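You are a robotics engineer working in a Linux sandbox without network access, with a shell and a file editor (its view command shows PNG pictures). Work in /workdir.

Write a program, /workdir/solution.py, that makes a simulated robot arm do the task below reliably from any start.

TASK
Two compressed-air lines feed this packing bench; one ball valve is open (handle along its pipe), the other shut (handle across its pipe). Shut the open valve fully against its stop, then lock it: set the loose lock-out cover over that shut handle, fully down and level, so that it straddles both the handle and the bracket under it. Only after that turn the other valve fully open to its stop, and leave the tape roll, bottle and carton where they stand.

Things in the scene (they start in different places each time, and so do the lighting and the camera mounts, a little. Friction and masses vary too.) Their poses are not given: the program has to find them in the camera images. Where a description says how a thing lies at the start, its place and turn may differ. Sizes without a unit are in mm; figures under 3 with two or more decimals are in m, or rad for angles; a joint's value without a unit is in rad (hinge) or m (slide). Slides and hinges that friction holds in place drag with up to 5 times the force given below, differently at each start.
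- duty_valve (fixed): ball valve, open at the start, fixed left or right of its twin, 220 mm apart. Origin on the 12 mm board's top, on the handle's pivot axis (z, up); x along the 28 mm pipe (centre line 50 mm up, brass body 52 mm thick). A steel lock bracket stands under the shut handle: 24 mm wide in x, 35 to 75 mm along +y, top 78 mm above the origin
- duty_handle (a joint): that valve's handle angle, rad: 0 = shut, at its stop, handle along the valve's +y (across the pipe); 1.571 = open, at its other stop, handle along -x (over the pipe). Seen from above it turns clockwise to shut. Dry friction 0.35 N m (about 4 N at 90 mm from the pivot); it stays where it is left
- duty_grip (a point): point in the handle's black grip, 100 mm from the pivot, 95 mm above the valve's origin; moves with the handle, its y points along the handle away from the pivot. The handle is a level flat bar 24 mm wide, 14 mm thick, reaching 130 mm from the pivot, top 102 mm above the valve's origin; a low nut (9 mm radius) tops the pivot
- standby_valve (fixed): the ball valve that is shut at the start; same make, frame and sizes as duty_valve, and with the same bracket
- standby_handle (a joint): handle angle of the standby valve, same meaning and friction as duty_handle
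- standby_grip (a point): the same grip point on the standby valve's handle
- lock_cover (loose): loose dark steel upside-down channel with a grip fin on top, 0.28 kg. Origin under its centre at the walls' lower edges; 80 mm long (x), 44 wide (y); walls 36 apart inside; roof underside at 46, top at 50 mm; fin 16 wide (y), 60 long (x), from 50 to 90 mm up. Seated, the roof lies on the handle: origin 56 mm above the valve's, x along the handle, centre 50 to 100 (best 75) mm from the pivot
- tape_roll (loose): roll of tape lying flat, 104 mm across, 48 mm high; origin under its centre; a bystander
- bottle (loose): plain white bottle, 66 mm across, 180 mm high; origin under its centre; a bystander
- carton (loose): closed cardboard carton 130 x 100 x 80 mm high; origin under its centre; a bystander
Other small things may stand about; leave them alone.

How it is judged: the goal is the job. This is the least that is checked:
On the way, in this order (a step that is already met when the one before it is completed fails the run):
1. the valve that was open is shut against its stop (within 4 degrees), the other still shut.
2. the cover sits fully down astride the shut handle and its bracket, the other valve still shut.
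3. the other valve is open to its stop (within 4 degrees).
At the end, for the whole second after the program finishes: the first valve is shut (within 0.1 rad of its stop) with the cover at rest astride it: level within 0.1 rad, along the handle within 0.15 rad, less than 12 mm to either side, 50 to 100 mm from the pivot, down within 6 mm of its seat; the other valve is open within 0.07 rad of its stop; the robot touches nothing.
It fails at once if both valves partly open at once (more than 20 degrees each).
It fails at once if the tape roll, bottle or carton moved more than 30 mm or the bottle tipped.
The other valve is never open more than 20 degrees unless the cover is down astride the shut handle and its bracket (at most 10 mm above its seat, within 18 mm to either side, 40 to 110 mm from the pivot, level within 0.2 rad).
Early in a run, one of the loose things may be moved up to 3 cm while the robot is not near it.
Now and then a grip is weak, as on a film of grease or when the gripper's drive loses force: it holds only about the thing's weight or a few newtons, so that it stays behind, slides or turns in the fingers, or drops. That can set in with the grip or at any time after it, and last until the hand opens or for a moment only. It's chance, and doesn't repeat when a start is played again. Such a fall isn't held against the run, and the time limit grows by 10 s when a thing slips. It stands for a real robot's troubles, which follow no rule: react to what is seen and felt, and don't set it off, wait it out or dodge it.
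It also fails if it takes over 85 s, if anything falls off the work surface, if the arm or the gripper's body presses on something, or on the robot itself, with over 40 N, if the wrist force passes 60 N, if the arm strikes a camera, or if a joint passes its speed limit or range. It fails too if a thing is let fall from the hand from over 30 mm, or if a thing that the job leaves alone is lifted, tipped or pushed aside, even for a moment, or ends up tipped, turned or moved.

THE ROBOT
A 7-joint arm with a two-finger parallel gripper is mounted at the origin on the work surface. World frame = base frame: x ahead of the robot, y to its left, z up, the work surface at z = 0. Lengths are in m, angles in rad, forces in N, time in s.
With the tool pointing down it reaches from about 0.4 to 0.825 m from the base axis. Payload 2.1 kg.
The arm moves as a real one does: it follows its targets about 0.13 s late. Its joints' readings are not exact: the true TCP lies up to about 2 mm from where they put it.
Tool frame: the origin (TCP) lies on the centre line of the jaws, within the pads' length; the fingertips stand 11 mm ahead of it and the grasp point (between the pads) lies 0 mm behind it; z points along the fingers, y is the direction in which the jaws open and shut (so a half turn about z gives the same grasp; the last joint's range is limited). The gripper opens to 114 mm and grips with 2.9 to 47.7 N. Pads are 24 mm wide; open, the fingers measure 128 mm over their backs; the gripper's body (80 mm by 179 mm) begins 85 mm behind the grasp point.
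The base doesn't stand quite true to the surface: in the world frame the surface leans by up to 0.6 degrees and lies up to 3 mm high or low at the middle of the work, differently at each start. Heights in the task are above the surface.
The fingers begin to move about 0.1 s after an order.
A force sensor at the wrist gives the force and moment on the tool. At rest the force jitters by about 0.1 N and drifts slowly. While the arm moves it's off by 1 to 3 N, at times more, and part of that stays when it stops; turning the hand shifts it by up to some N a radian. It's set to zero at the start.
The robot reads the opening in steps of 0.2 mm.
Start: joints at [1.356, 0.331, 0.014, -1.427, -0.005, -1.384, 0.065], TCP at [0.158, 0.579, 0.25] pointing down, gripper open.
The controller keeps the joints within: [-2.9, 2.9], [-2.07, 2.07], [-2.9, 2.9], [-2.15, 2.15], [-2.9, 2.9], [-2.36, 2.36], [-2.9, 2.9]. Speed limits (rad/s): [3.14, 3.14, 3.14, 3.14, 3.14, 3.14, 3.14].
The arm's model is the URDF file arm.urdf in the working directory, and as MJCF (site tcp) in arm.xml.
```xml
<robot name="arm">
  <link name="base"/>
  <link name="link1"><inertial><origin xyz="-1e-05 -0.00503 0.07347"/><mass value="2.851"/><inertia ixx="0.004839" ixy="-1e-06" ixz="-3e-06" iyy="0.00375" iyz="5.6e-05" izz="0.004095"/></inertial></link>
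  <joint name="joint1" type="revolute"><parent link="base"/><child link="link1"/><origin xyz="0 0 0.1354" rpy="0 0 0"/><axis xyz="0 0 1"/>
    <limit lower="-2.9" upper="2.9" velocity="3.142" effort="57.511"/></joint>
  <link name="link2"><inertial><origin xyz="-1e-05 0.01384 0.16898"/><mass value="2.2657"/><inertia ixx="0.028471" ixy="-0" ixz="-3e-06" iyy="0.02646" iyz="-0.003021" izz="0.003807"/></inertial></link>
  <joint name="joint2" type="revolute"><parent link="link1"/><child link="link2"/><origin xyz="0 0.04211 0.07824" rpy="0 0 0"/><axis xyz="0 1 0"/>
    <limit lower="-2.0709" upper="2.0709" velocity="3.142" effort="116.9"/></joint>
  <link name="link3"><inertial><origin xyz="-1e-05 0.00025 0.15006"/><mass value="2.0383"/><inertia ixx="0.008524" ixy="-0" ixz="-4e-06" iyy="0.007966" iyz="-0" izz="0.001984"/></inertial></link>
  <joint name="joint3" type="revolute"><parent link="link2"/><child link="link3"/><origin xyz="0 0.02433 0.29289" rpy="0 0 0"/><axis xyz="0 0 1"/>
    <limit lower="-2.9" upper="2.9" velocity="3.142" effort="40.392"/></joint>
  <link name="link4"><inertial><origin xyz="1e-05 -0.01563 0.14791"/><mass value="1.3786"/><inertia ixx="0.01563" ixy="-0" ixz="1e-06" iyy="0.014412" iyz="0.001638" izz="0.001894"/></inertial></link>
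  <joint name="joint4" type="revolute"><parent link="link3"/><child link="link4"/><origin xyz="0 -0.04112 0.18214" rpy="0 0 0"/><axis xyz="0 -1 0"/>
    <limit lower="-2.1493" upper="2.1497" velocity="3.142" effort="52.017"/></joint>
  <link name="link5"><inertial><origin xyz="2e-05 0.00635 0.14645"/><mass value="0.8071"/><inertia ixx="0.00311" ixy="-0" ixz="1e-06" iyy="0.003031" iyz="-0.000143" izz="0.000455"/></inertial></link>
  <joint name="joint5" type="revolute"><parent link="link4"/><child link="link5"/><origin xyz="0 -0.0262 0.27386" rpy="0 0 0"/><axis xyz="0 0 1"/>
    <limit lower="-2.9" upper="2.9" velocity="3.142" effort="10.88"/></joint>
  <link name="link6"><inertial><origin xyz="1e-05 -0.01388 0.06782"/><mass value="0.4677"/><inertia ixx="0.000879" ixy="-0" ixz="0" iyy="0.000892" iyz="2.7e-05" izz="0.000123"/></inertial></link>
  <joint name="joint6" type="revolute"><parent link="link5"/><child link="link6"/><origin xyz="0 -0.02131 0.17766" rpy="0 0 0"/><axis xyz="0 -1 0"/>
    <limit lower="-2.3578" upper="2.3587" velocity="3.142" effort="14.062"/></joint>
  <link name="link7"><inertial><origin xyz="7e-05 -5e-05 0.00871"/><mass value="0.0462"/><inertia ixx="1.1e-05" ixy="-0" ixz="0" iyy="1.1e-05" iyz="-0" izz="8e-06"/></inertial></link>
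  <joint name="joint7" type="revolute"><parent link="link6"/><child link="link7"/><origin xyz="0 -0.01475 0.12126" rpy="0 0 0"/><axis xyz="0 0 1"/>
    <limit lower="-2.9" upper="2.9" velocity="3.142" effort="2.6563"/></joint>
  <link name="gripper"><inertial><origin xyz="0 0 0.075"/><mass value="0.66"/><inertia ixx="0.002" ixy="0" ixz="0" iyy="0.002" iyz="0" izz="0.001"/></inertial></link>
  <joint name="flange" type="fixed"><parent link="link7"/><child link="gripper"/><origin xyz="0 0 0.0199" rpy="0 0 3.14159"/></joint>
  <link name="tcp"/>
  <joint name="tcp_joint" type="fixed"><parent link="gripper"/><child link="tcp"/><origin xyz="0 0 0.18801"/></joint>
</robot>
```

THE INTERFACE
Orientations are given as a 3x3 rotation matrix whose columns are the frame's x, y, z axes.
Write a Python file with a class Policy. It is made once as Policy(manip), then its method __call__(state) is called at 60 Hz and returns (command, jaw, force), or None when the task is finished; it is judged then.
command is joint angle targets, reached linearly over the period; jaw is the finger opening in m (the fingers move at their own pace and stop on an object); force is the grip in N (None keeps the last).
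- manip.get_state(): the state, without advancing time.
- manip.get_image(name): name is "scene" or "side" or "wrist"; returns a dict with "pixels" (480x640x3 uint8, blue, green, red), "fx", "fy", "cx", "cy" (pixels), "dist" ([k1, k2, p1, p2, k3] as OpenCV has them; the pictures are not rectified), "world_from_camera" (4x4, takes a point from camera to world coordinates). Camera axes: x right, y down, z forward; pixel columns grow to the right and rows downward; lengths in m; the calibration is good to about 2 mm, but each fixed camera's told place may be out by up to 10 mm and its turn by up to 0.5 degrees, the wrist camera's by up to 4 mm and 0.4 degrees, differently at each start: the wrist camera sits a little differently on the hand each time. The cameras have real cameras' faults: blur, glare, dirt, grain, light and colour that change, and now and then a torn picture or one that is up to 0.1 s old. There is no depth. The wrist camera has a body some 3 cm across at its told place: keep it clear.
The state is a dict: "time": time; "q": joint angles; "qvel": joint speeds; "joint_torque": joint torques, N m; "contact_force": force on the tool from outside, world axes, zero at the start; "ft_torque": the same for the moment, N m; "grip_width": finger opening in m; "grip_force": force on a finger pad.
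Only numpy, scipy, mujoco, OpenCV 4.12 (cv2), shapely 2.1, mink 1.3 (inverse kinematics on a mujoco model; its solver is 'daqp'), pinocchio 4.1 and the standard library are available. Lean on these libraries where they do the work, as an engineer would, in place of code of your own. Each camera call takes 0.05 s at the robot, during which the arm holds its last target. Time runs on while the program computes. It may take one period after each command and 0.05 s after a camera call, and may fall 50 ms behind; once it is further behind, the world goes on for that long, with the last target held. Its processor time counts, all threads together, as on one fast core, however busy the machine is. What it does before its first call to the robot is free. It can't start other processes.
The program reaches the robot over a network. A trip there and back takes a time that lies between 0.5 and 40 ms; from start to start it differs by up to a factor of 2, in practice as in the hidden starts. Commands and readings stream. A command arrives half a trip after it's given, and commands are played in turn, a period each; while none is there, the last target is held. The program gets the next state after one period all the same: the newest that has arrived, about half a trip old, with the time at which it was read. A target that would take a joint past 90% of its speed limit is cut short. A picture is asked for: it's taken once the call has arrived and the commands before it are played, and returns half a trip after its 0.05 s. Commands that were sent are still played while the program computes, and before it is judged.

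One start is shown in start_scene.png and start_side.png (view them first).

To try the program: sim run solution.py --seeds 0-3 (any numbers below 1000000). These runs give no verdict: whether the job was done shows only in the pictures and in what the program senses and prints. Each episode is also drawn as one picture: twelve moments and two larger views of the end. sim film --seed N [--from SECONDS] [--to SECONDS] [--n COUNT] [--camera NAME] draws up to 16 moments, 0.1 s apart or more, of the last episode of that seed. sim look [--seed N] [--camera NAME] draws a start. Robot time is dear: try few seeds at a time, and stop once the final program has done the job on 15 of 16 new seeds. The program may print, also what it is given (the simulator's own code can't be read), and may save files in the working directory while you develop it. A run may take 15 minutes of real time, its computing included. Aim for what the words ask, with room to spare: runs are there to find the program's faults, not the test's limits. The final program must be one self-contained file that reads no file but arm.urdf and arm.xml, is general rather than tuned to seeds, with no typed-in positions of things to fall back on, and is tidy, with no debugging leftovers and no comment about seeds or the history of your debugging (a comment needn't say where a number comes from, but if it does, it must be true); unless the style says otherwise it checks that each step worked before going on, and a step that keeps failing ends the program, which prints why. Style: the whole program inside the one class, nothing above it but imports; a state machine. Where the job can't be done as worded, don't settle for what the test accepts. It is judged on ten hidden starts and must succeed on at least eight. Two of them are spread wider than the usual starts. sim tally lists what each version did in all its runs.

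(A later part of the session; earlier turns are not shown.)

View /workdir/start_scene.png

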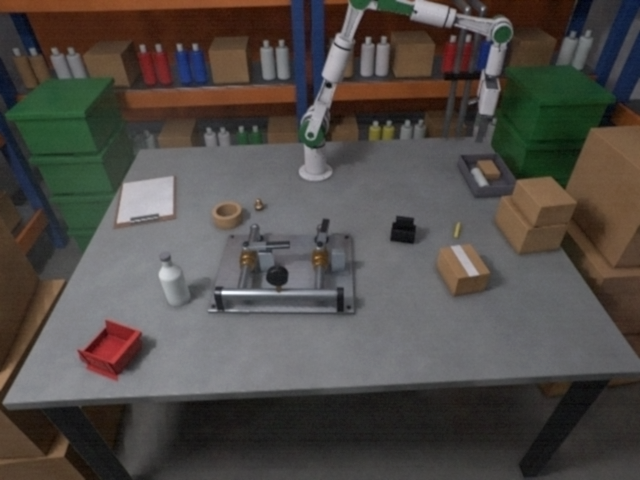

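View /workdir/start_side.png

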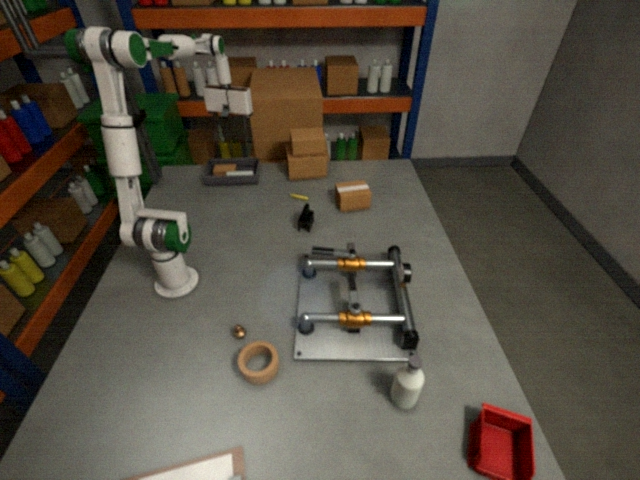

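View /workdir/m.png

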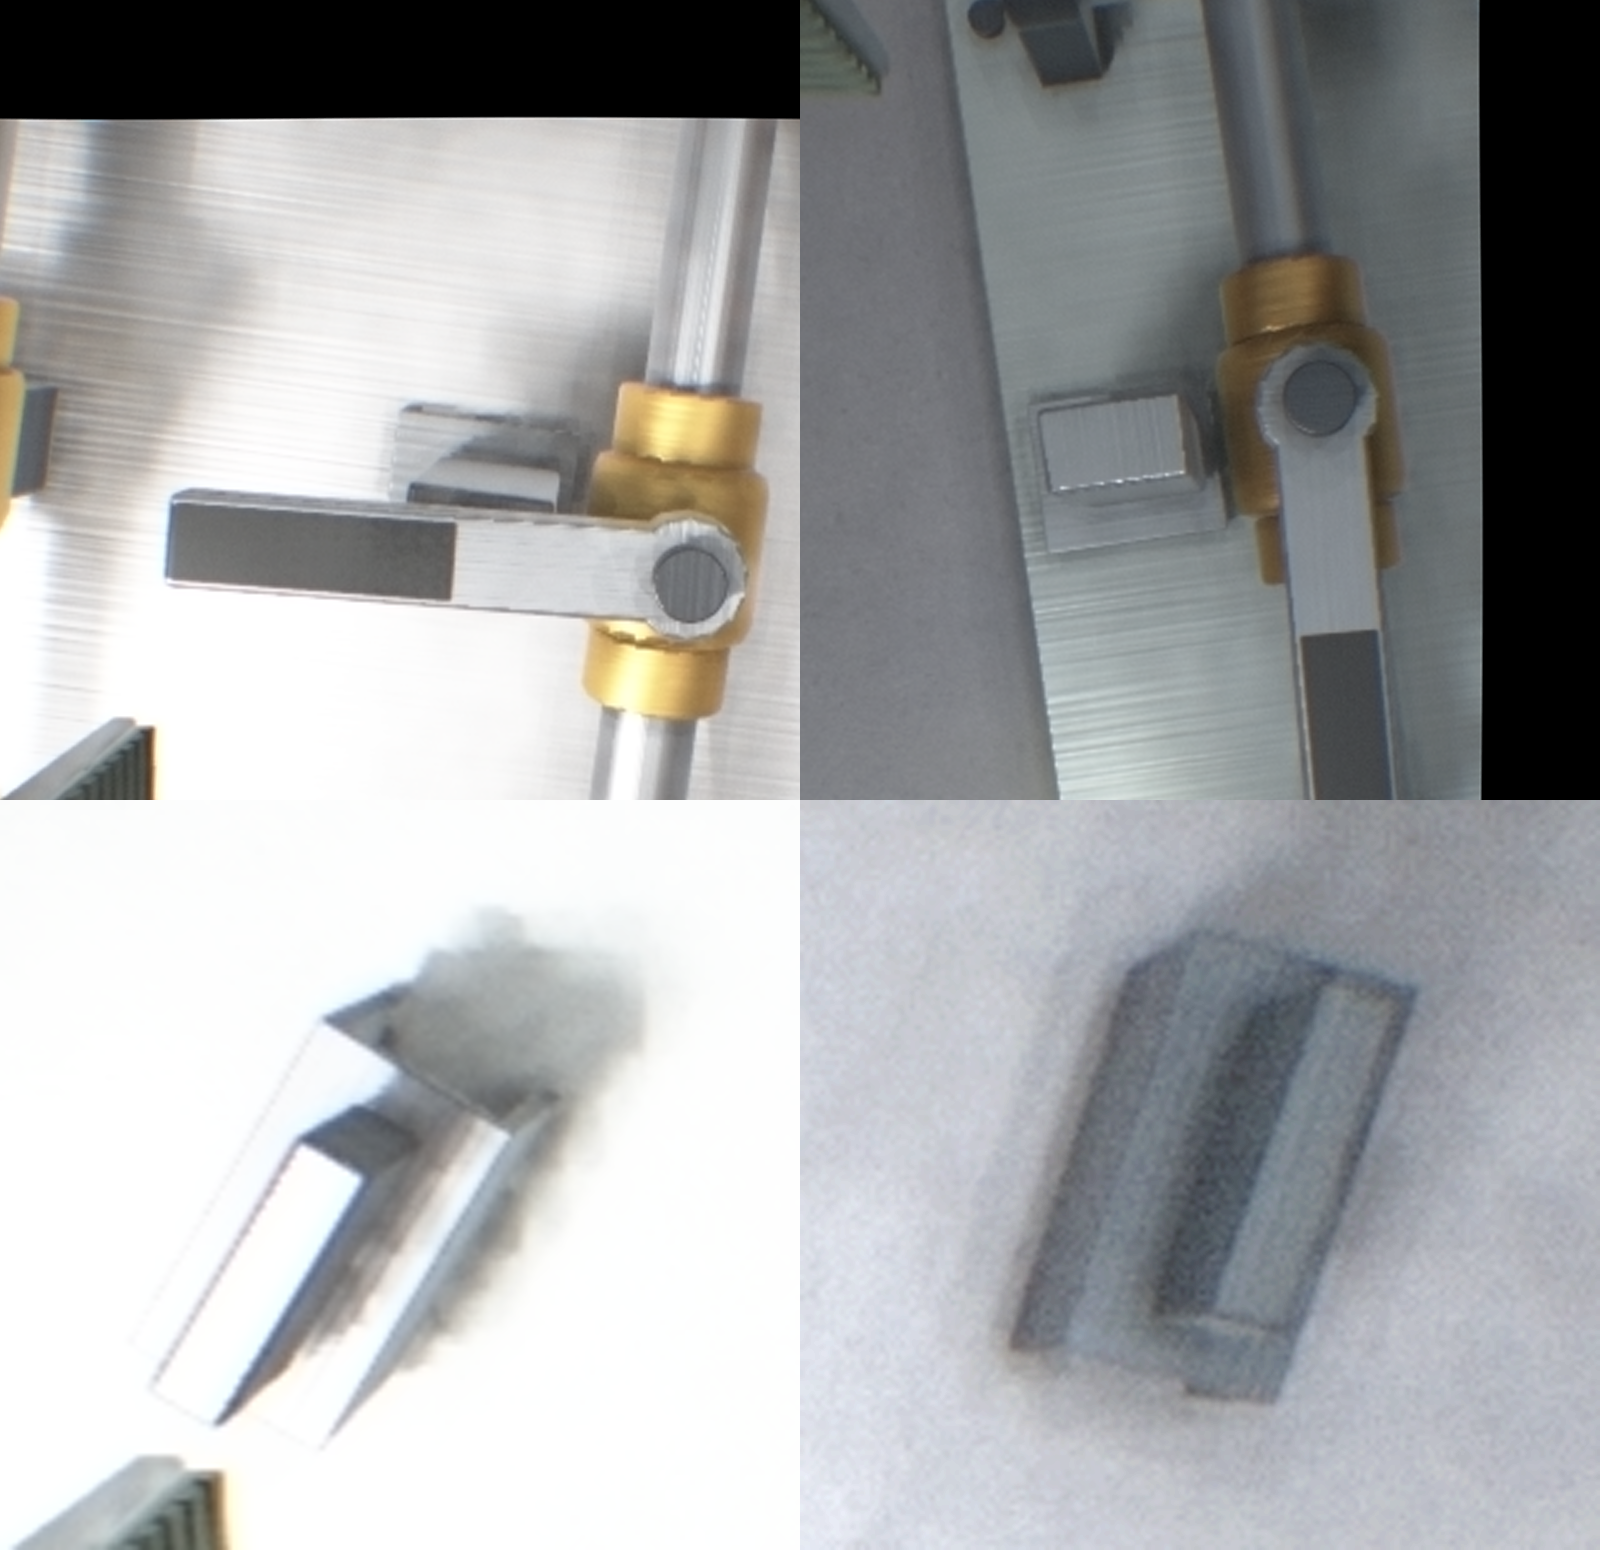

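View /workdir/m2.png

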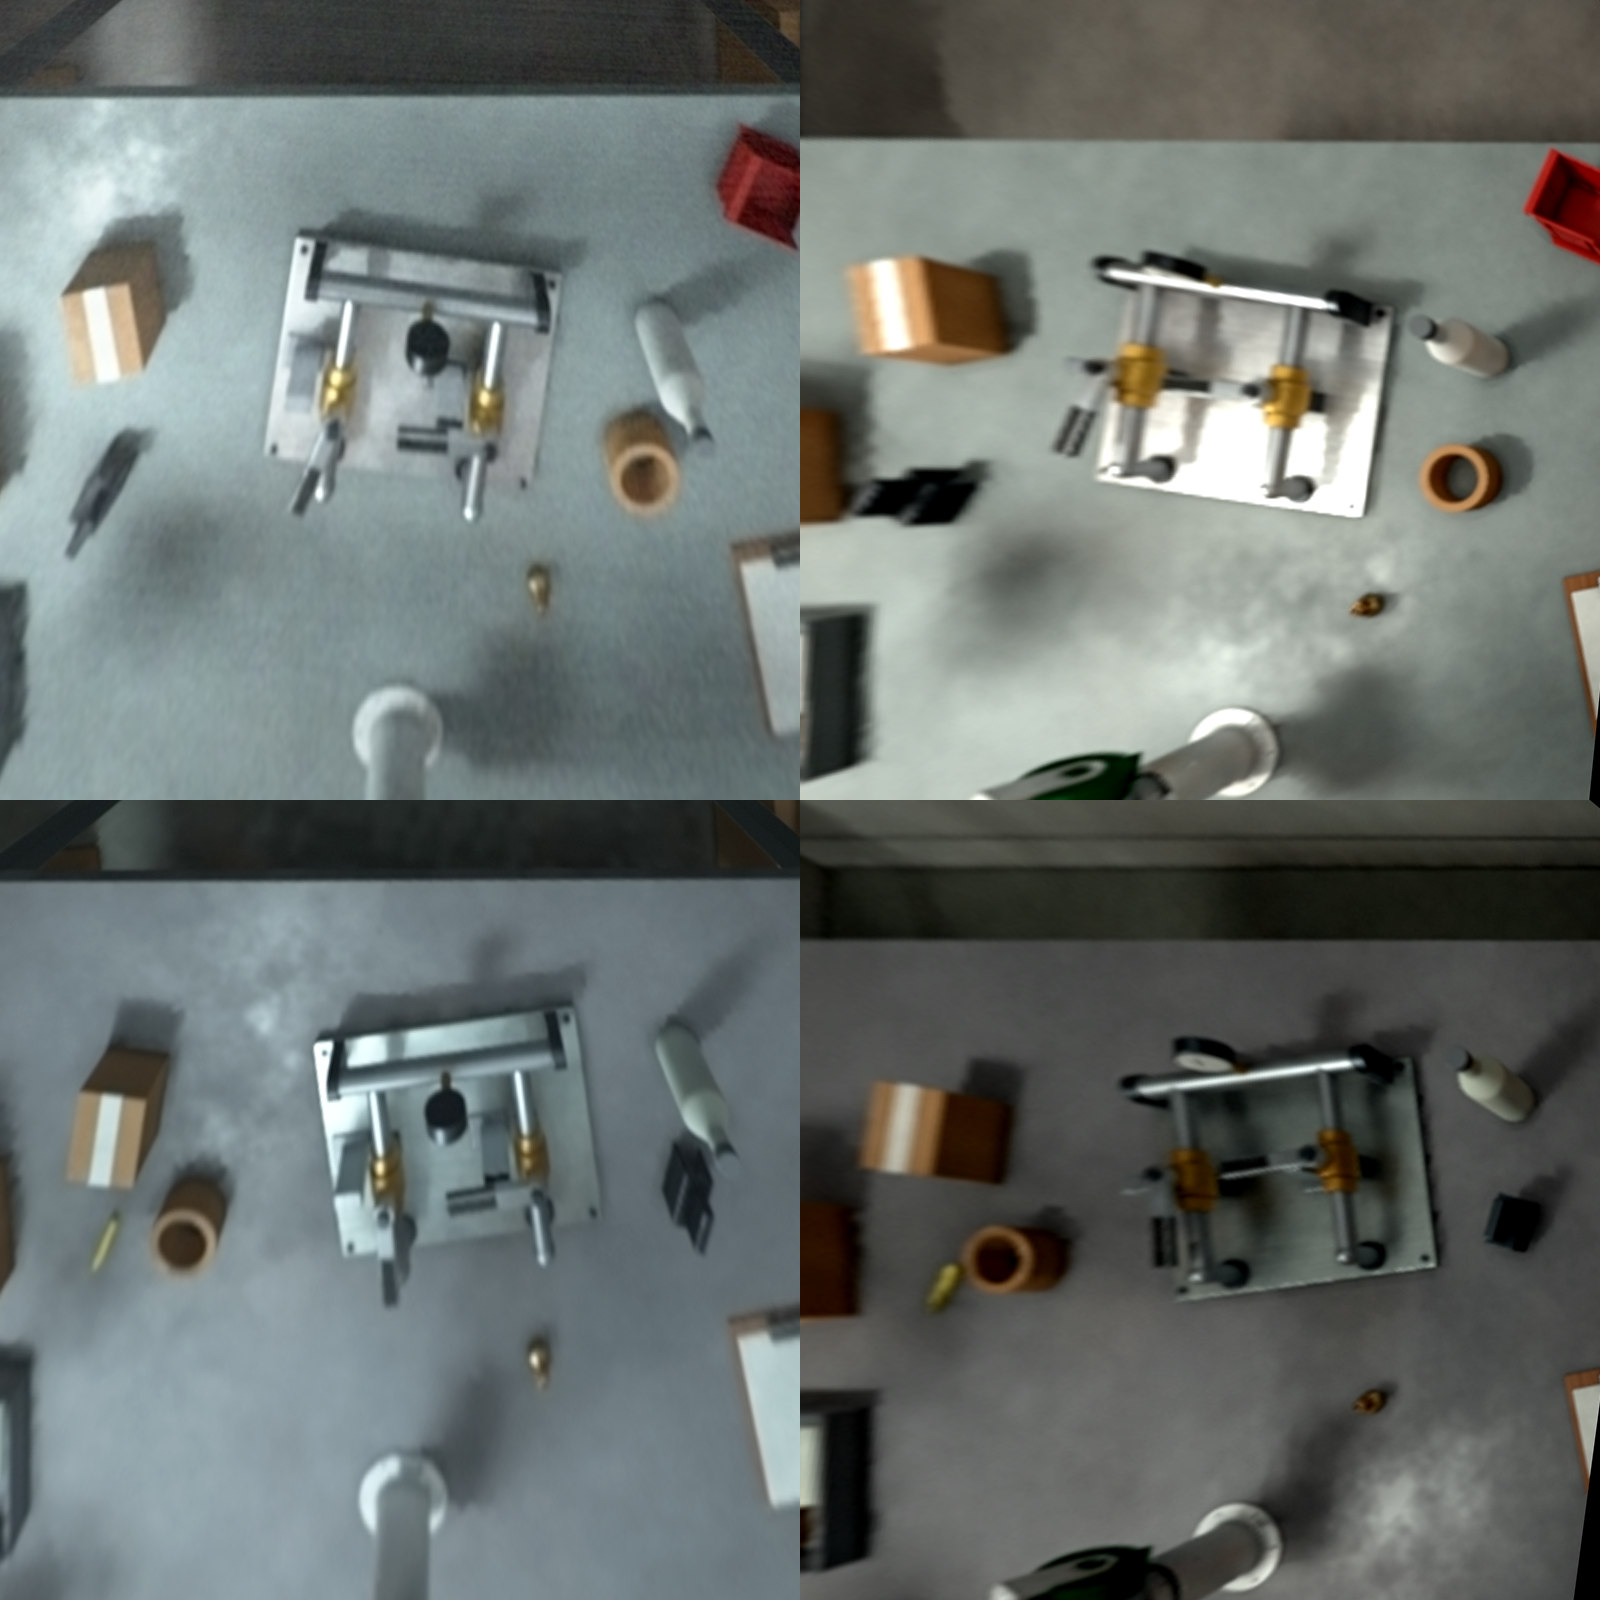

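```bash
cd /workdir; cat > dev/p2.py <<'E'
import pickle,time
class Policy:
    def __init__(s,m): s.m=m
    def __call__(s,st):
        D={n:[s.m.get_image(n) for i in range(2)] for n in ('scene','side')}
        f='data/f_%d.pkl'%(time.time()*1000);pickle.dump(D,open(f,'wb'));print(f)
E
sim run dev/p2.py --seeds 0-23 | grep -E "ran|data/" | paste - - | tee dev/fixed.txt
while read a s b c d f; do mv $f data/fx_${s%:}.pkl; done < dev/fixed.txt; ls data
```

```text
seed 0: ran (1.54 s)	    data/f_1799219330692.pkl
seed 1: ran (1.52 s)	    data/f_1799219330616.pkl
seed 2: ran (1.53 s)	    data/f_1799219331218.pkl
seed 3: ran (1.53 s)	    data/f_1799219331087.pkl
seed 4: ran (1.55 s)	    data/f_1799219334193.pkl
seed 5: ran (1.54 s)	    data/f_1799219334034.pkl
seed 6: ran (1.55 s)	    data/f_1799219334581.pkl
seed 7: ran (1.53 s)	    data/f_1799219334849.pkl
seed 8: ran (1.53 s)	    data/f_1799219337882.pkl
seed 9: ran (1.52 s)	    data/f_1799219337850.pkl
seed 10: ran (1.53 s)	    data/f_1799219338435.pkl
seed 11: ran (1.53 s)	    data/f_1799219339056.pkl
seed 12: ran (1.52 s)	    data/f_1799219342321.pkl
seed 13: ran (1.54 s)	    data/f_1799219342677.pkl
seed 14: ran (1.54 s)	    data/f_1799219342697.pkl
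seed 15: ran (1.53 s)	    data/f_1799219343030.pkl
seed 16: ran (1.54 s)	    data/f_1799219346875.pkl
seed 17: ran (1.54 s)	    data/f_1799219347405.pkl
seed 18: ran (1.53 s)	    data/f_1799219347987.pkl
seed 19: ran (1.55 s)	    data/f_1799219347603.pkl
seed 20: ran (1.52 s)	    data/f_1799219351304.pkl
seed 21: ran (1.52 s)	    data/f_1799219352607.pkl
seed 22: ran (1.54 s)	    data/f_1799219352473.pkl
seed 23: ran (1.52 s)	    data/f_1799219352468.pkl
fx_0.pkl
fx_1.pkl
fx_10.pkl
fx_11.pkl
fx_12.pkl
fx_13.pkl
fx_14.pkl
fx_15.pkl
fx_16.pkl
fx_17.pkl
fx_18.pkl
fx_19.pkl
fx_2.pkl
fx_20.pkl
fx_21.pkl
fx_22.pkl
fx_23.pkl
fx_3.pkl
fx_4.pkl
fx_5.pkl
fx_6.pkl
fx_7.pkl
fx_8.pkl
fx_9.pkl
s_1799219204022.pkl
s_1799219204787.pkl
```

```bash
cd /workdir; cat > dev/coarse.py <<'E'
import pickle,cv2,numpy as np,time,itertools
from scipy import ndimage
def project(im,P):
    T=im['world_from_camera'];c=(P-T[:3,3])@T[:3,:3];x=c[...,:2]/c[...,2:];r=(x*x).sum(-1,keepdims=True);k=im['dist']
    return (x*(1+k[0]*r+k[1]*r*r)*im['fx']+[im['cx'],im['cy']]).astype('f4')
res=.005
G=np.stack(np.meshgrid(np.arange(0,.95,res),np.arange(-.8,.8,res),indexing='ij'),-1)
def top(im,f,z):
    return cv2.remap(f,project(im,np.dstack([G,np.full(G.shape[:2],z)])),None,cv2.INTER_LINEAR)
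def peaks(m,n):
    r=np.linalg.norm(G,axis=-1);m=m*((r>.3)&(r<.85))
    i=np.argwhere((m==ndimage.maximum_filter(m,15))&(m>0));v=m[tuple(i.T)];o=np.argsort(-v)[:n]
    return G[tuple(i[o].T)],v[o]
def blob(m,a,b): return cv2.GaussianBlur(m,(0,0),a/res)-cv2.GaussianBlur(m,(0,0),b/res)
out=[]
for s in range(24):
    D=pickle.load(open(f'data/fx_{s}.pkl','rb'));t=time.time()
    br=[];dk=[]
    for n in D:
        im=D[n][0];px=cv2.GaussianBlur(im['pixels'],(0,0),.8).astype('f4')
        bg=cv2.resize(cv2.medianBlur(cv2.resize(im['pixels'],None,fx=.25,fy=.25,interpolation=cv2.INTER_AREA),21),(640,480)).astype('f4')
        tc=np.median(top(im,px,0.).reshape(-1,3),axis=0);w=px*(tc.mean()/tc)
        b,g,r=cv2.split(w)
        br.append(top(im,np.clip((g-b-0.5*np.abs(r-g))/(g+b+20),0,None),.065))
        d=np.clip(1-w.max(-1)/(bg.mean(-1)+1),0,.5).astype('f4')
        dk.append([top(im,d,z) for z in (.02,.045,.07)])
    B=blob(np.sqrt(br[0]*br[1]),.012,.04);p,v=peaks(B,6)
    pr=sorted([(min(v[i],v[j])*np.exp(-((np.linalg.norm(p[i]-p[j])-.22)/.03)**2),i,j) for i,j in itertools.combinations(range(len(p)),2)])[::-1]
    a,b=sorted(p[list(pr[0][1:])],key=lambda x:x[1]);c=(a+b)/2;yaw=np.arctan2(*(b-a)*[-1,1])
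    K=blob(np.sqrt(np.prod(dk,0)).mean(0),.012,.05)
    L=(G-c)@np.array([[np.cos(yaw),-np.sin(yaw)],[np.sin(yaw),np.cos(yaw)]])
    K[(np.abs(L[...,0]-.03)<.2)&(np.abs(L[...,1])<.22)]=0
    cp,cv=peaks(K,3)
    print(s,'%.2f'%(time.time()-t),v.round(3)[:4],np.round([pr[0][0],pr[1][0]],3),c.round(3),round(yaw,2),np.linalg.norm(a-b).round(3),'|',cp.round(2).tolist(),cv.round(2))
    im=D['scene'][0];o=im['pixels'].copy()
    for q,col in ((a,(0,255,0)),(b,(0,255,0)),(cp[0],(0,0,255))): cv2.circle(o,project(im,np.r_[q,.055]).astype(int),14,col,1)
    out.append(o[150:350,100:580])
cv2.imwrite('m.png',np.vstack([np.hstack(out[i:i+4]) for i in range(0,24,4)]))
E
python3 dev/coarse.py
```

View /workdir/m.png

```text
0 0.10 [0.135 0.133 0.133 0.081] [0.132 0.   ] [ 0.558 -0.02 ] -0.16 0.223 | [[0.4, 0.45], [0.73, 0.36], [0.05, 0.6]] [0.32 0.23 0.22]
1 0.08 [0.158 0.128 0.111 0.109] [0.127 0.036] [ 0.612 -0.092] 0.16 0.218 | [[0.52, -0.45], [0.24, 0.59], [0.46, 0.34]] [0.3  0.21 0.18]
2 0.08 [0.165 0.135 0.132 0.13 ] [0.132 0.003] [ 0.678 -0.045] -0.11 0.221 | [[0.42, 0.37], [0.66, 0.31], [0.07, 0.59]] [0.3  0.27 0.24]
3 0.08 [0.119 0.108 0.069 0.058] [0.108 0.049] [ 0.655 -0.11 ] -0.0 0.22 | [[0.45, -0.4], [0.69, 0.38], [0.52, 0.61]] [0.32 0.28 0.24]
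4 0.08 [0.07  0.065 0.057 0.049] [0.047 0.01 ] [ 0.61  -0.082] -0.23 0.221 | [[0.42, -0.36], [0.5, -0.38], [0.76, 0.37]] [0.27 0.26 0.26]
5 0.08 [0.165 0.163 0.156 0.113] [0.163 0.   ] [ 0.668 -0.015] -0.07 0.221 | [[0.48, -0.4], [0.66, 0.41], [0.04, 0.59]] [0.34 0.27 0.23]
6 0.08 [0.138 0.136 0.123 0.109] [0.109 0.   ] [ 0.578 -0.08 ] -0.02 0.22 | [[0.59, 0.27], [0.44, -0.37], [0.61, 0.4]] [0.31 0.25 0.25]
7 0.08 [0.128 0.116 0.105 0.103] [0.103 0.029] [ 0.658 -0.08 ] -0.07 0.221 | [[0.4, 0.25], [0.68, 0.38], [0.0, 0.61]] [0.32 0.23 0.19]
8 0.08 [0.133 0.131 0.096 0.082] [0.131 0.001] [0.61 0.07] 0.09 0.221 | [[0.43, 0.39], [0.67, -0.44], [0.51, -0.34]] [0.31 0.31 0.22]
9 0.08 [0.142 0.129 0.096 0.093] [0.092 0.006] [ 0.54 -0.1 ] 0.14 0.222 | [[0.36, 0.25], [0.68, 0.4], [0.48, -0.39]] [0.26 0.26 0.23]
10 0.08 [0.142 0.109 0.088 0.088] [0.1   0.027] [0.607 0.005] -0.12 0.211 | [[0.38, 0.26], [0.7, 0.38], [0.46, -0.32]] [0.31 0.26 0.24]
11 0.08 [0.153 0.145 0.123 0.11 ] [0.144 0.001] [ 0.675 -0.095] -0.14 0.222 | [[0.36, 0.39], [0.74, -0.42], [0.47, -0.37]] [0.28 0.27 0.27]
12 0.08 [0.115 0.088 0.082 0.054] [0.075 0.008] [ 0.555 -0.065] -0.09 0.211 | [[0.5, 0.24], [0.38, 0.09], [0.2, 0.69]] [0.29 0.16 0.16]
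13 0.08 [0.143 0.115 0.045 0.039] [0.115 0.017] [0.685 0.005] -0.09 0.221 | [[0.48, 0.3], [0.68, 0.42], [0.46, -0.35]] [0.3  0.28 0.24]
14 0.08 [0.132 0.128 0.128 0.077] [0.127 0.001] [0.698 0.025] 0.11 0.221 | [[0.38, -0.28], [0.67, -0.36], [0.52, -0.09]] [0.32 0.16 0.16]
15 0.08 [0.12  0.103 0.091 0.053] [0.09  0.053] [ 0.59 -0.11] -0.14 0.222 | [[0.41, 0.27], [0.4, -0.2], [0.52, -0.41]] [0.32 0.21 0.13]
16 0.08 [0.1   0.099 0.09  0.058] [0.058 0.   ] [0.515 0.03 ] -0.05 0.22 | [[0.58, 0.4], [0.22, 0.67], [0.16, 0.8]] [0.31 0.15 0.14]
17 0.08 [0.141 0.125 0.122 0.11 ] [0.125 0.   ] [ 0.628 -0.015] -0.02 0.22 | [[0.42, 0.29], [0.66, 0.37], [0.4, -0.38]] [0.32 0.26 0.25]
18 0.08 [0.094 0.09  0.05  0.043] [0.039 0.002] [0.66 0.05] -0.09 0.221 | [[0.44, 0.44], [0.42, -0.32], [0.7, 0.39]] [0.32 0.22 0.21]
19 0.08 [0.133 0.129 0.103 0.065] [0.129 0.033] [ 0.59  -0.095] -0.14 0.222 | [[0.5, -0.37], [0.0, 0.63], [0.22, 0.65]] [0.32 0.21 0.14]
20 0.08 [0.13  0.094 0.085 0.082] [0. 0.] [0.11  0.795] 1.57 0.15 | [[0.5, 0.42], [0.66, -0.39], [0.38, -0.37]] [0.3  0.28 0.23]
21 0.08 [0.08  0.058 0.051 0.041] [0.05 0.  ] [ 0.663 -0.067] -0.12 0.216 | [[0.38, -0.43], [0.64, 0.39], [0.58, -0.51]] [0.32 0.23 0.2 ]
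22 0.08 [0.164 0.154 0.153 0.089] [0.153 0.017] [ 0.597 -0.005] 0.07 0.221 | [[0.46, -0.44], [0.66, 0.42], [0.66, -0.46]] [0.32 0.26 0.24]
23 0.08 [0.171 0.136 0.131 0.068] [0.131 0.019] [ 0.67 -0.02] -0.14 0.222 | [[0.36, 0.27], [0.51, 0.13], [0.42, -0.32]] [0.33 0.14 0.13]
```

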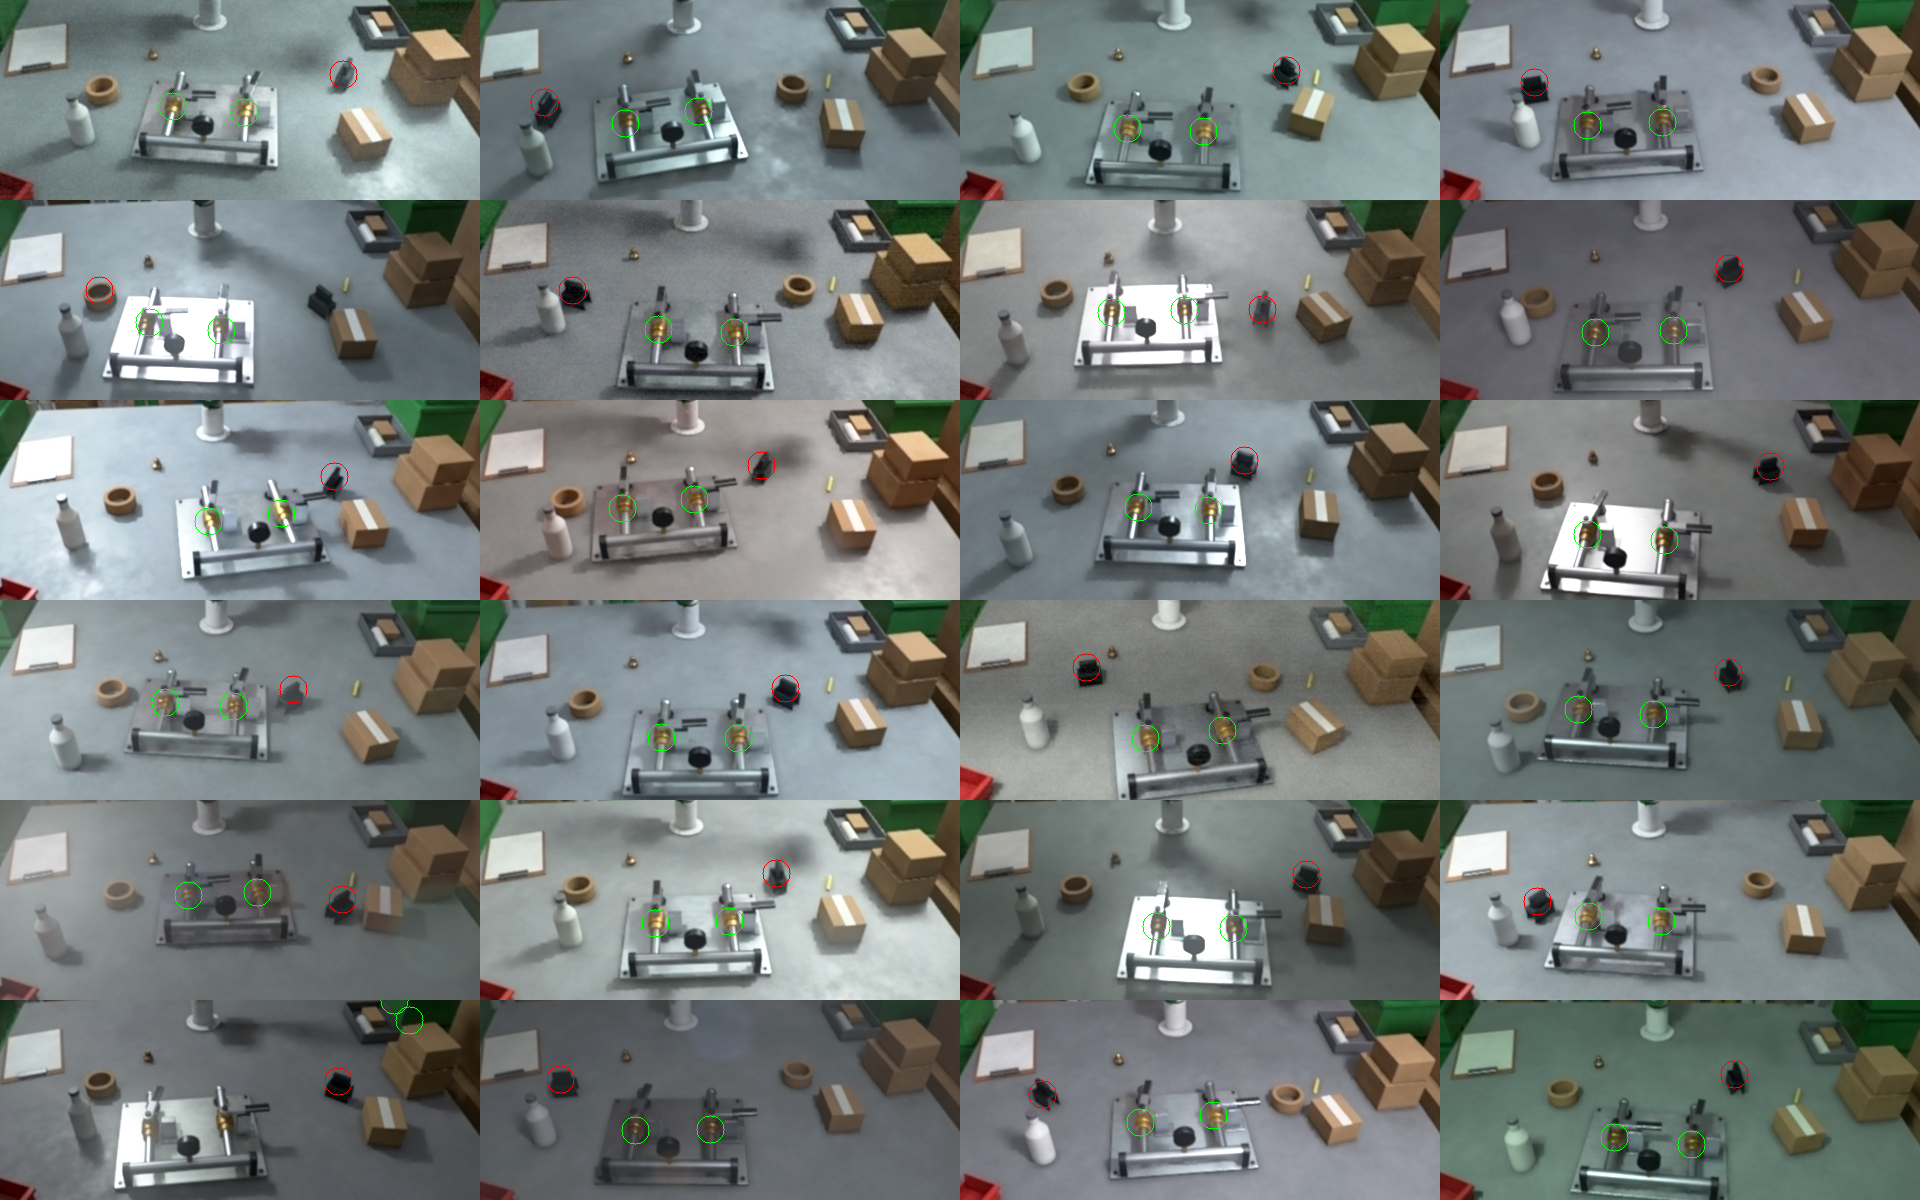

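```bash
cd /workdir; python3 - <<'E'
s=open('dev/coarse.py').read()
s=s.replace("br.append(top(im,np.clip((g-b-0.5*np.abs(r-g))/(g+b+20),0,None),.065))","""y=np.clip((np.minimum(r,g)-b-0.5*np.abs(r-g))/(g+b+20),0,None)
        br.append(np.clip(blob(top(im,y,.065),.014,.035),0,None))""")
s=s.replace("d=np.clip(1-w.max(-1)/(bg.mean(-1)+1),0,.5).astype('f4')","d=(np.clip(1-w.max(-1)/(bg.mean(-1)+1),0,.7)*np.exp(-((w.max(-1)-w.min(-1))/(w.max(-1)+40)/.18)**2)).astype('f4')")
s=s.replace("B=blob(np.sqrt(br[0]*br[1]),.012,.04);p,v=peaks(B,6)","B=np.sqrt(br[0]*br[1])+.15*(br[0]+br[1]);p,v=peaks(B,14)")
s=s.replace("min(v[i],v[j])*np.exp(-((np.linalg.norm(p[i]-p[j])-.22)/.03)**2)","np.sqrt(v[i]*v[j])*np.exp(-((np.linalg.norm(p[i]-p[j])-.22)/.025)**2)")
open('dev/coarse.py','w').write(s)
E
python3 dev/coarse.py; python3 -c "
import pickle,cv2,numpy as np
cv2.imwrite('m.png',np.vstack([np.hstack([pickle.load(open(f'data/fx_{s}.pkl','rb'))[n][0]['pixels'] for s in (4,18,20)]) for n in ('scene','side')]))"
```

View /workdir/m.png

```text
0 0.15 [0.137 0.136 0.09  0.033] [0.135 0.034] [ 0.56 -0.02] -0.14 0.222 | [[0.41, 0.45], [0.0, 0.61], [0.76, 0.35]] [0.39 0.23 0.18]
1 0.13 [0.159 0.13  0.044 0.042] [0.142 0.034] [ 0.612 -0.092] 0.16 0.218 | [[0.53, -0.45], [0.24, 0.59], [0.74, 0.36]] [0.34 0.24 0.18]
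2 0.13 [0.143 0.139 0.086 0.074] [0.14  0.049] [ 0.678 -0.045] -0.11 0.221 | [[0.42, 0.36], [0.2, 0.58], [0.08, 0.59]] [0.33 0.23 0.22]
3 0.13 [0.125 0.114 0.061 0.055] [0.119 0.062] [ 0.653 -0.11 ] 0.02 0.22 | [[0.45, -0.41], [0.64, 0.35], [0.08, 0.57]] [0.43 0.28 0.22]
4 0.13 [0.071 0.063 0.06  0.052] [0.061 0.054] [ 0.61  -0.082] -0.23 0.221 | [[0.53, 0.36], [0.24, 0.63], [0.0, 0.63]] [0.35 0.28 0.25]
5 0.13 [0.171 0.16  0.066 0.062] [0.165 0.055] [ 0.668 -0.015] -0.07 0.221 | [[0.48, -0.4], [0.68, 0.4], [0.2, 0.57]] [0.4  0.25 0.25]
6 0.13 [0.147 0.116 0.06  0.048] [0.131 0.039] [ 0.578 -0.08 ] -0.02 0.22 | [[0.58, 0.28], [0.25, 0.61], [0.5, -0.41]] [0.37 0.21 0.2 ]
7 0.13 [0.111 0.111 0.08  0.071] [0.111 0.032] [ 0.658 -0.08 ] -0.07 0.221 | [[0.4, 0.26], [0.0, 0.61], [0.58, -0.47]] [0.41 0.18 0.15]
8 0.13 [0.132 0.131 0.04  0.037] [0.129 0.049] [0.607 0.068] 0.12 0.216 | [[0.43, 0.39], [0.68, -0.43], [0.24, 0.65]] [0.37 0.28 0.12]
9 0.13 [0.099 0.096 0.044 0.035] [0.097 0.02 ] [ 0.538 -0.1  ] 0.11 0.221 | [[0.36, 0.24], [0.7, 0.38], [0.06, 0.59]] [0.29 0.23 0.22]
10 0.13 [0.142 0.108 0.035 0.031] [0.11  0.043] [0.607 0.005] -0.12 0.211 | [[0.38, 0.26], [0.72, 0.37], [0.04, 0.62]] [0.26 0.23 0.2 ]
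11 0.13 [0.159 0.144 0.039 0.034] [0.151 0.017] [ 0.675 -0.095] -0.14 0.222 | [[0.36, 0.39], [0.74, -0.42], [0.48, -0.38]] [0.37 0.27 0.18]
12 0.13 [0.086 0.083 0.031 0.031] [0.083 0.021] [ 0.55  -0.067] -0.09 0.216 | [[0.49, 0.24], [0.38, 0.09], [0.76, -0.36]] [0.34 0.16 0.14]
13 0.13 [0.147 0.117 0.034 0.022] [0.131 0.02 ] [0.685 0.005] -0.09 0.221 | [[0.48, 0.29], [0.67, 0.41], [0.06, 0.59]] [0.37 0.3  0.26]
14 0.13 [0.129 0.125 0.055 0.038] [0.126 0.047] [0.7   0.025] 0.14 0.222 | [[0.38, -0.28], [0.52, -0.09], [0.67, -0.36]] [0.41 0.16 0.16]
15 0.13 [0.1   0.095 0.044 0.042] [0.088 0.033] [ 0.588 -0.112] -0.15 0.228 | [[0.41, 0.27], [0.4, -0.2], [0.0, 0.63]] [0.42 0.21 0.11]
16 0.13 [0.091 0.059 0.034 0.032] [0.07  0.025] [0.515 0.028] -0.04 0.225 | [[0.58, 0.39], [0.22, 0.66], [0.35, 0.16]] [0.39 0.14 0.1 ]
17 0.13 [0.141 0.124 0.059 0.058] [0.132 0.029] [ 0.628 -0.015] -0.02 0.22 | [[0.42, 0.29], [0.7, 0.36], [0.2, 0.58]] [0.42 0.22 0.19]
18 0.13 [0.052 0.047 0.034 0.022] [0.048 0.021] [0.658 0.053] -0.12 0.216 | [[0.44, 0.44], [0.48, -0.36], [0.62, -0.45]] [0.41 0.15 0.15]
19 0.13 [0.136 0.133 0.058 0.043] [0.125 0.034] [ 0.59  -0.097] -0.13 0.227 | [[0.5, -0.36], [0.0, 0.63], [0.22, 0.65]] [0.42 0.21 0.15]
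20 0.13 [0.138 0.074 0.063 0.06 ] [0.093 0.05 ] [ 0.66  -0.085] 0.14 0.222 | [[0.5, 0.41], [0.66, -0.39], [0.24, 0.66]] [0.41 0.32 0.25]
21 0.13 [0.083 0.053 0.053 0.025] [0.065 0.027] [ 0.663 -0.067] -0.12 0.216 | [[0.38, -0.43], [0.58, -0.51], [0.48, -0.16]] [0.36 0.2  0.17]
22 0.13 [0.175 0.161 0.077 0.073] [0.168 0.023] [ 0.597 -0.005] 0.07 0.221 | [[0.45, -0.44], [0.66, -0.46], [0.34, 0.62]] [0.39 0.25 0.2 ]
23 0.13 [0.135 0.135 0.04  0.035] [0.134 0.02 ] [ 0.67 -0.02] -0.14 0.222 | [[0.36, 0.27], [0.5, 0.13], [0.73, -0.34]] [0.33 0.14 0.11]
```

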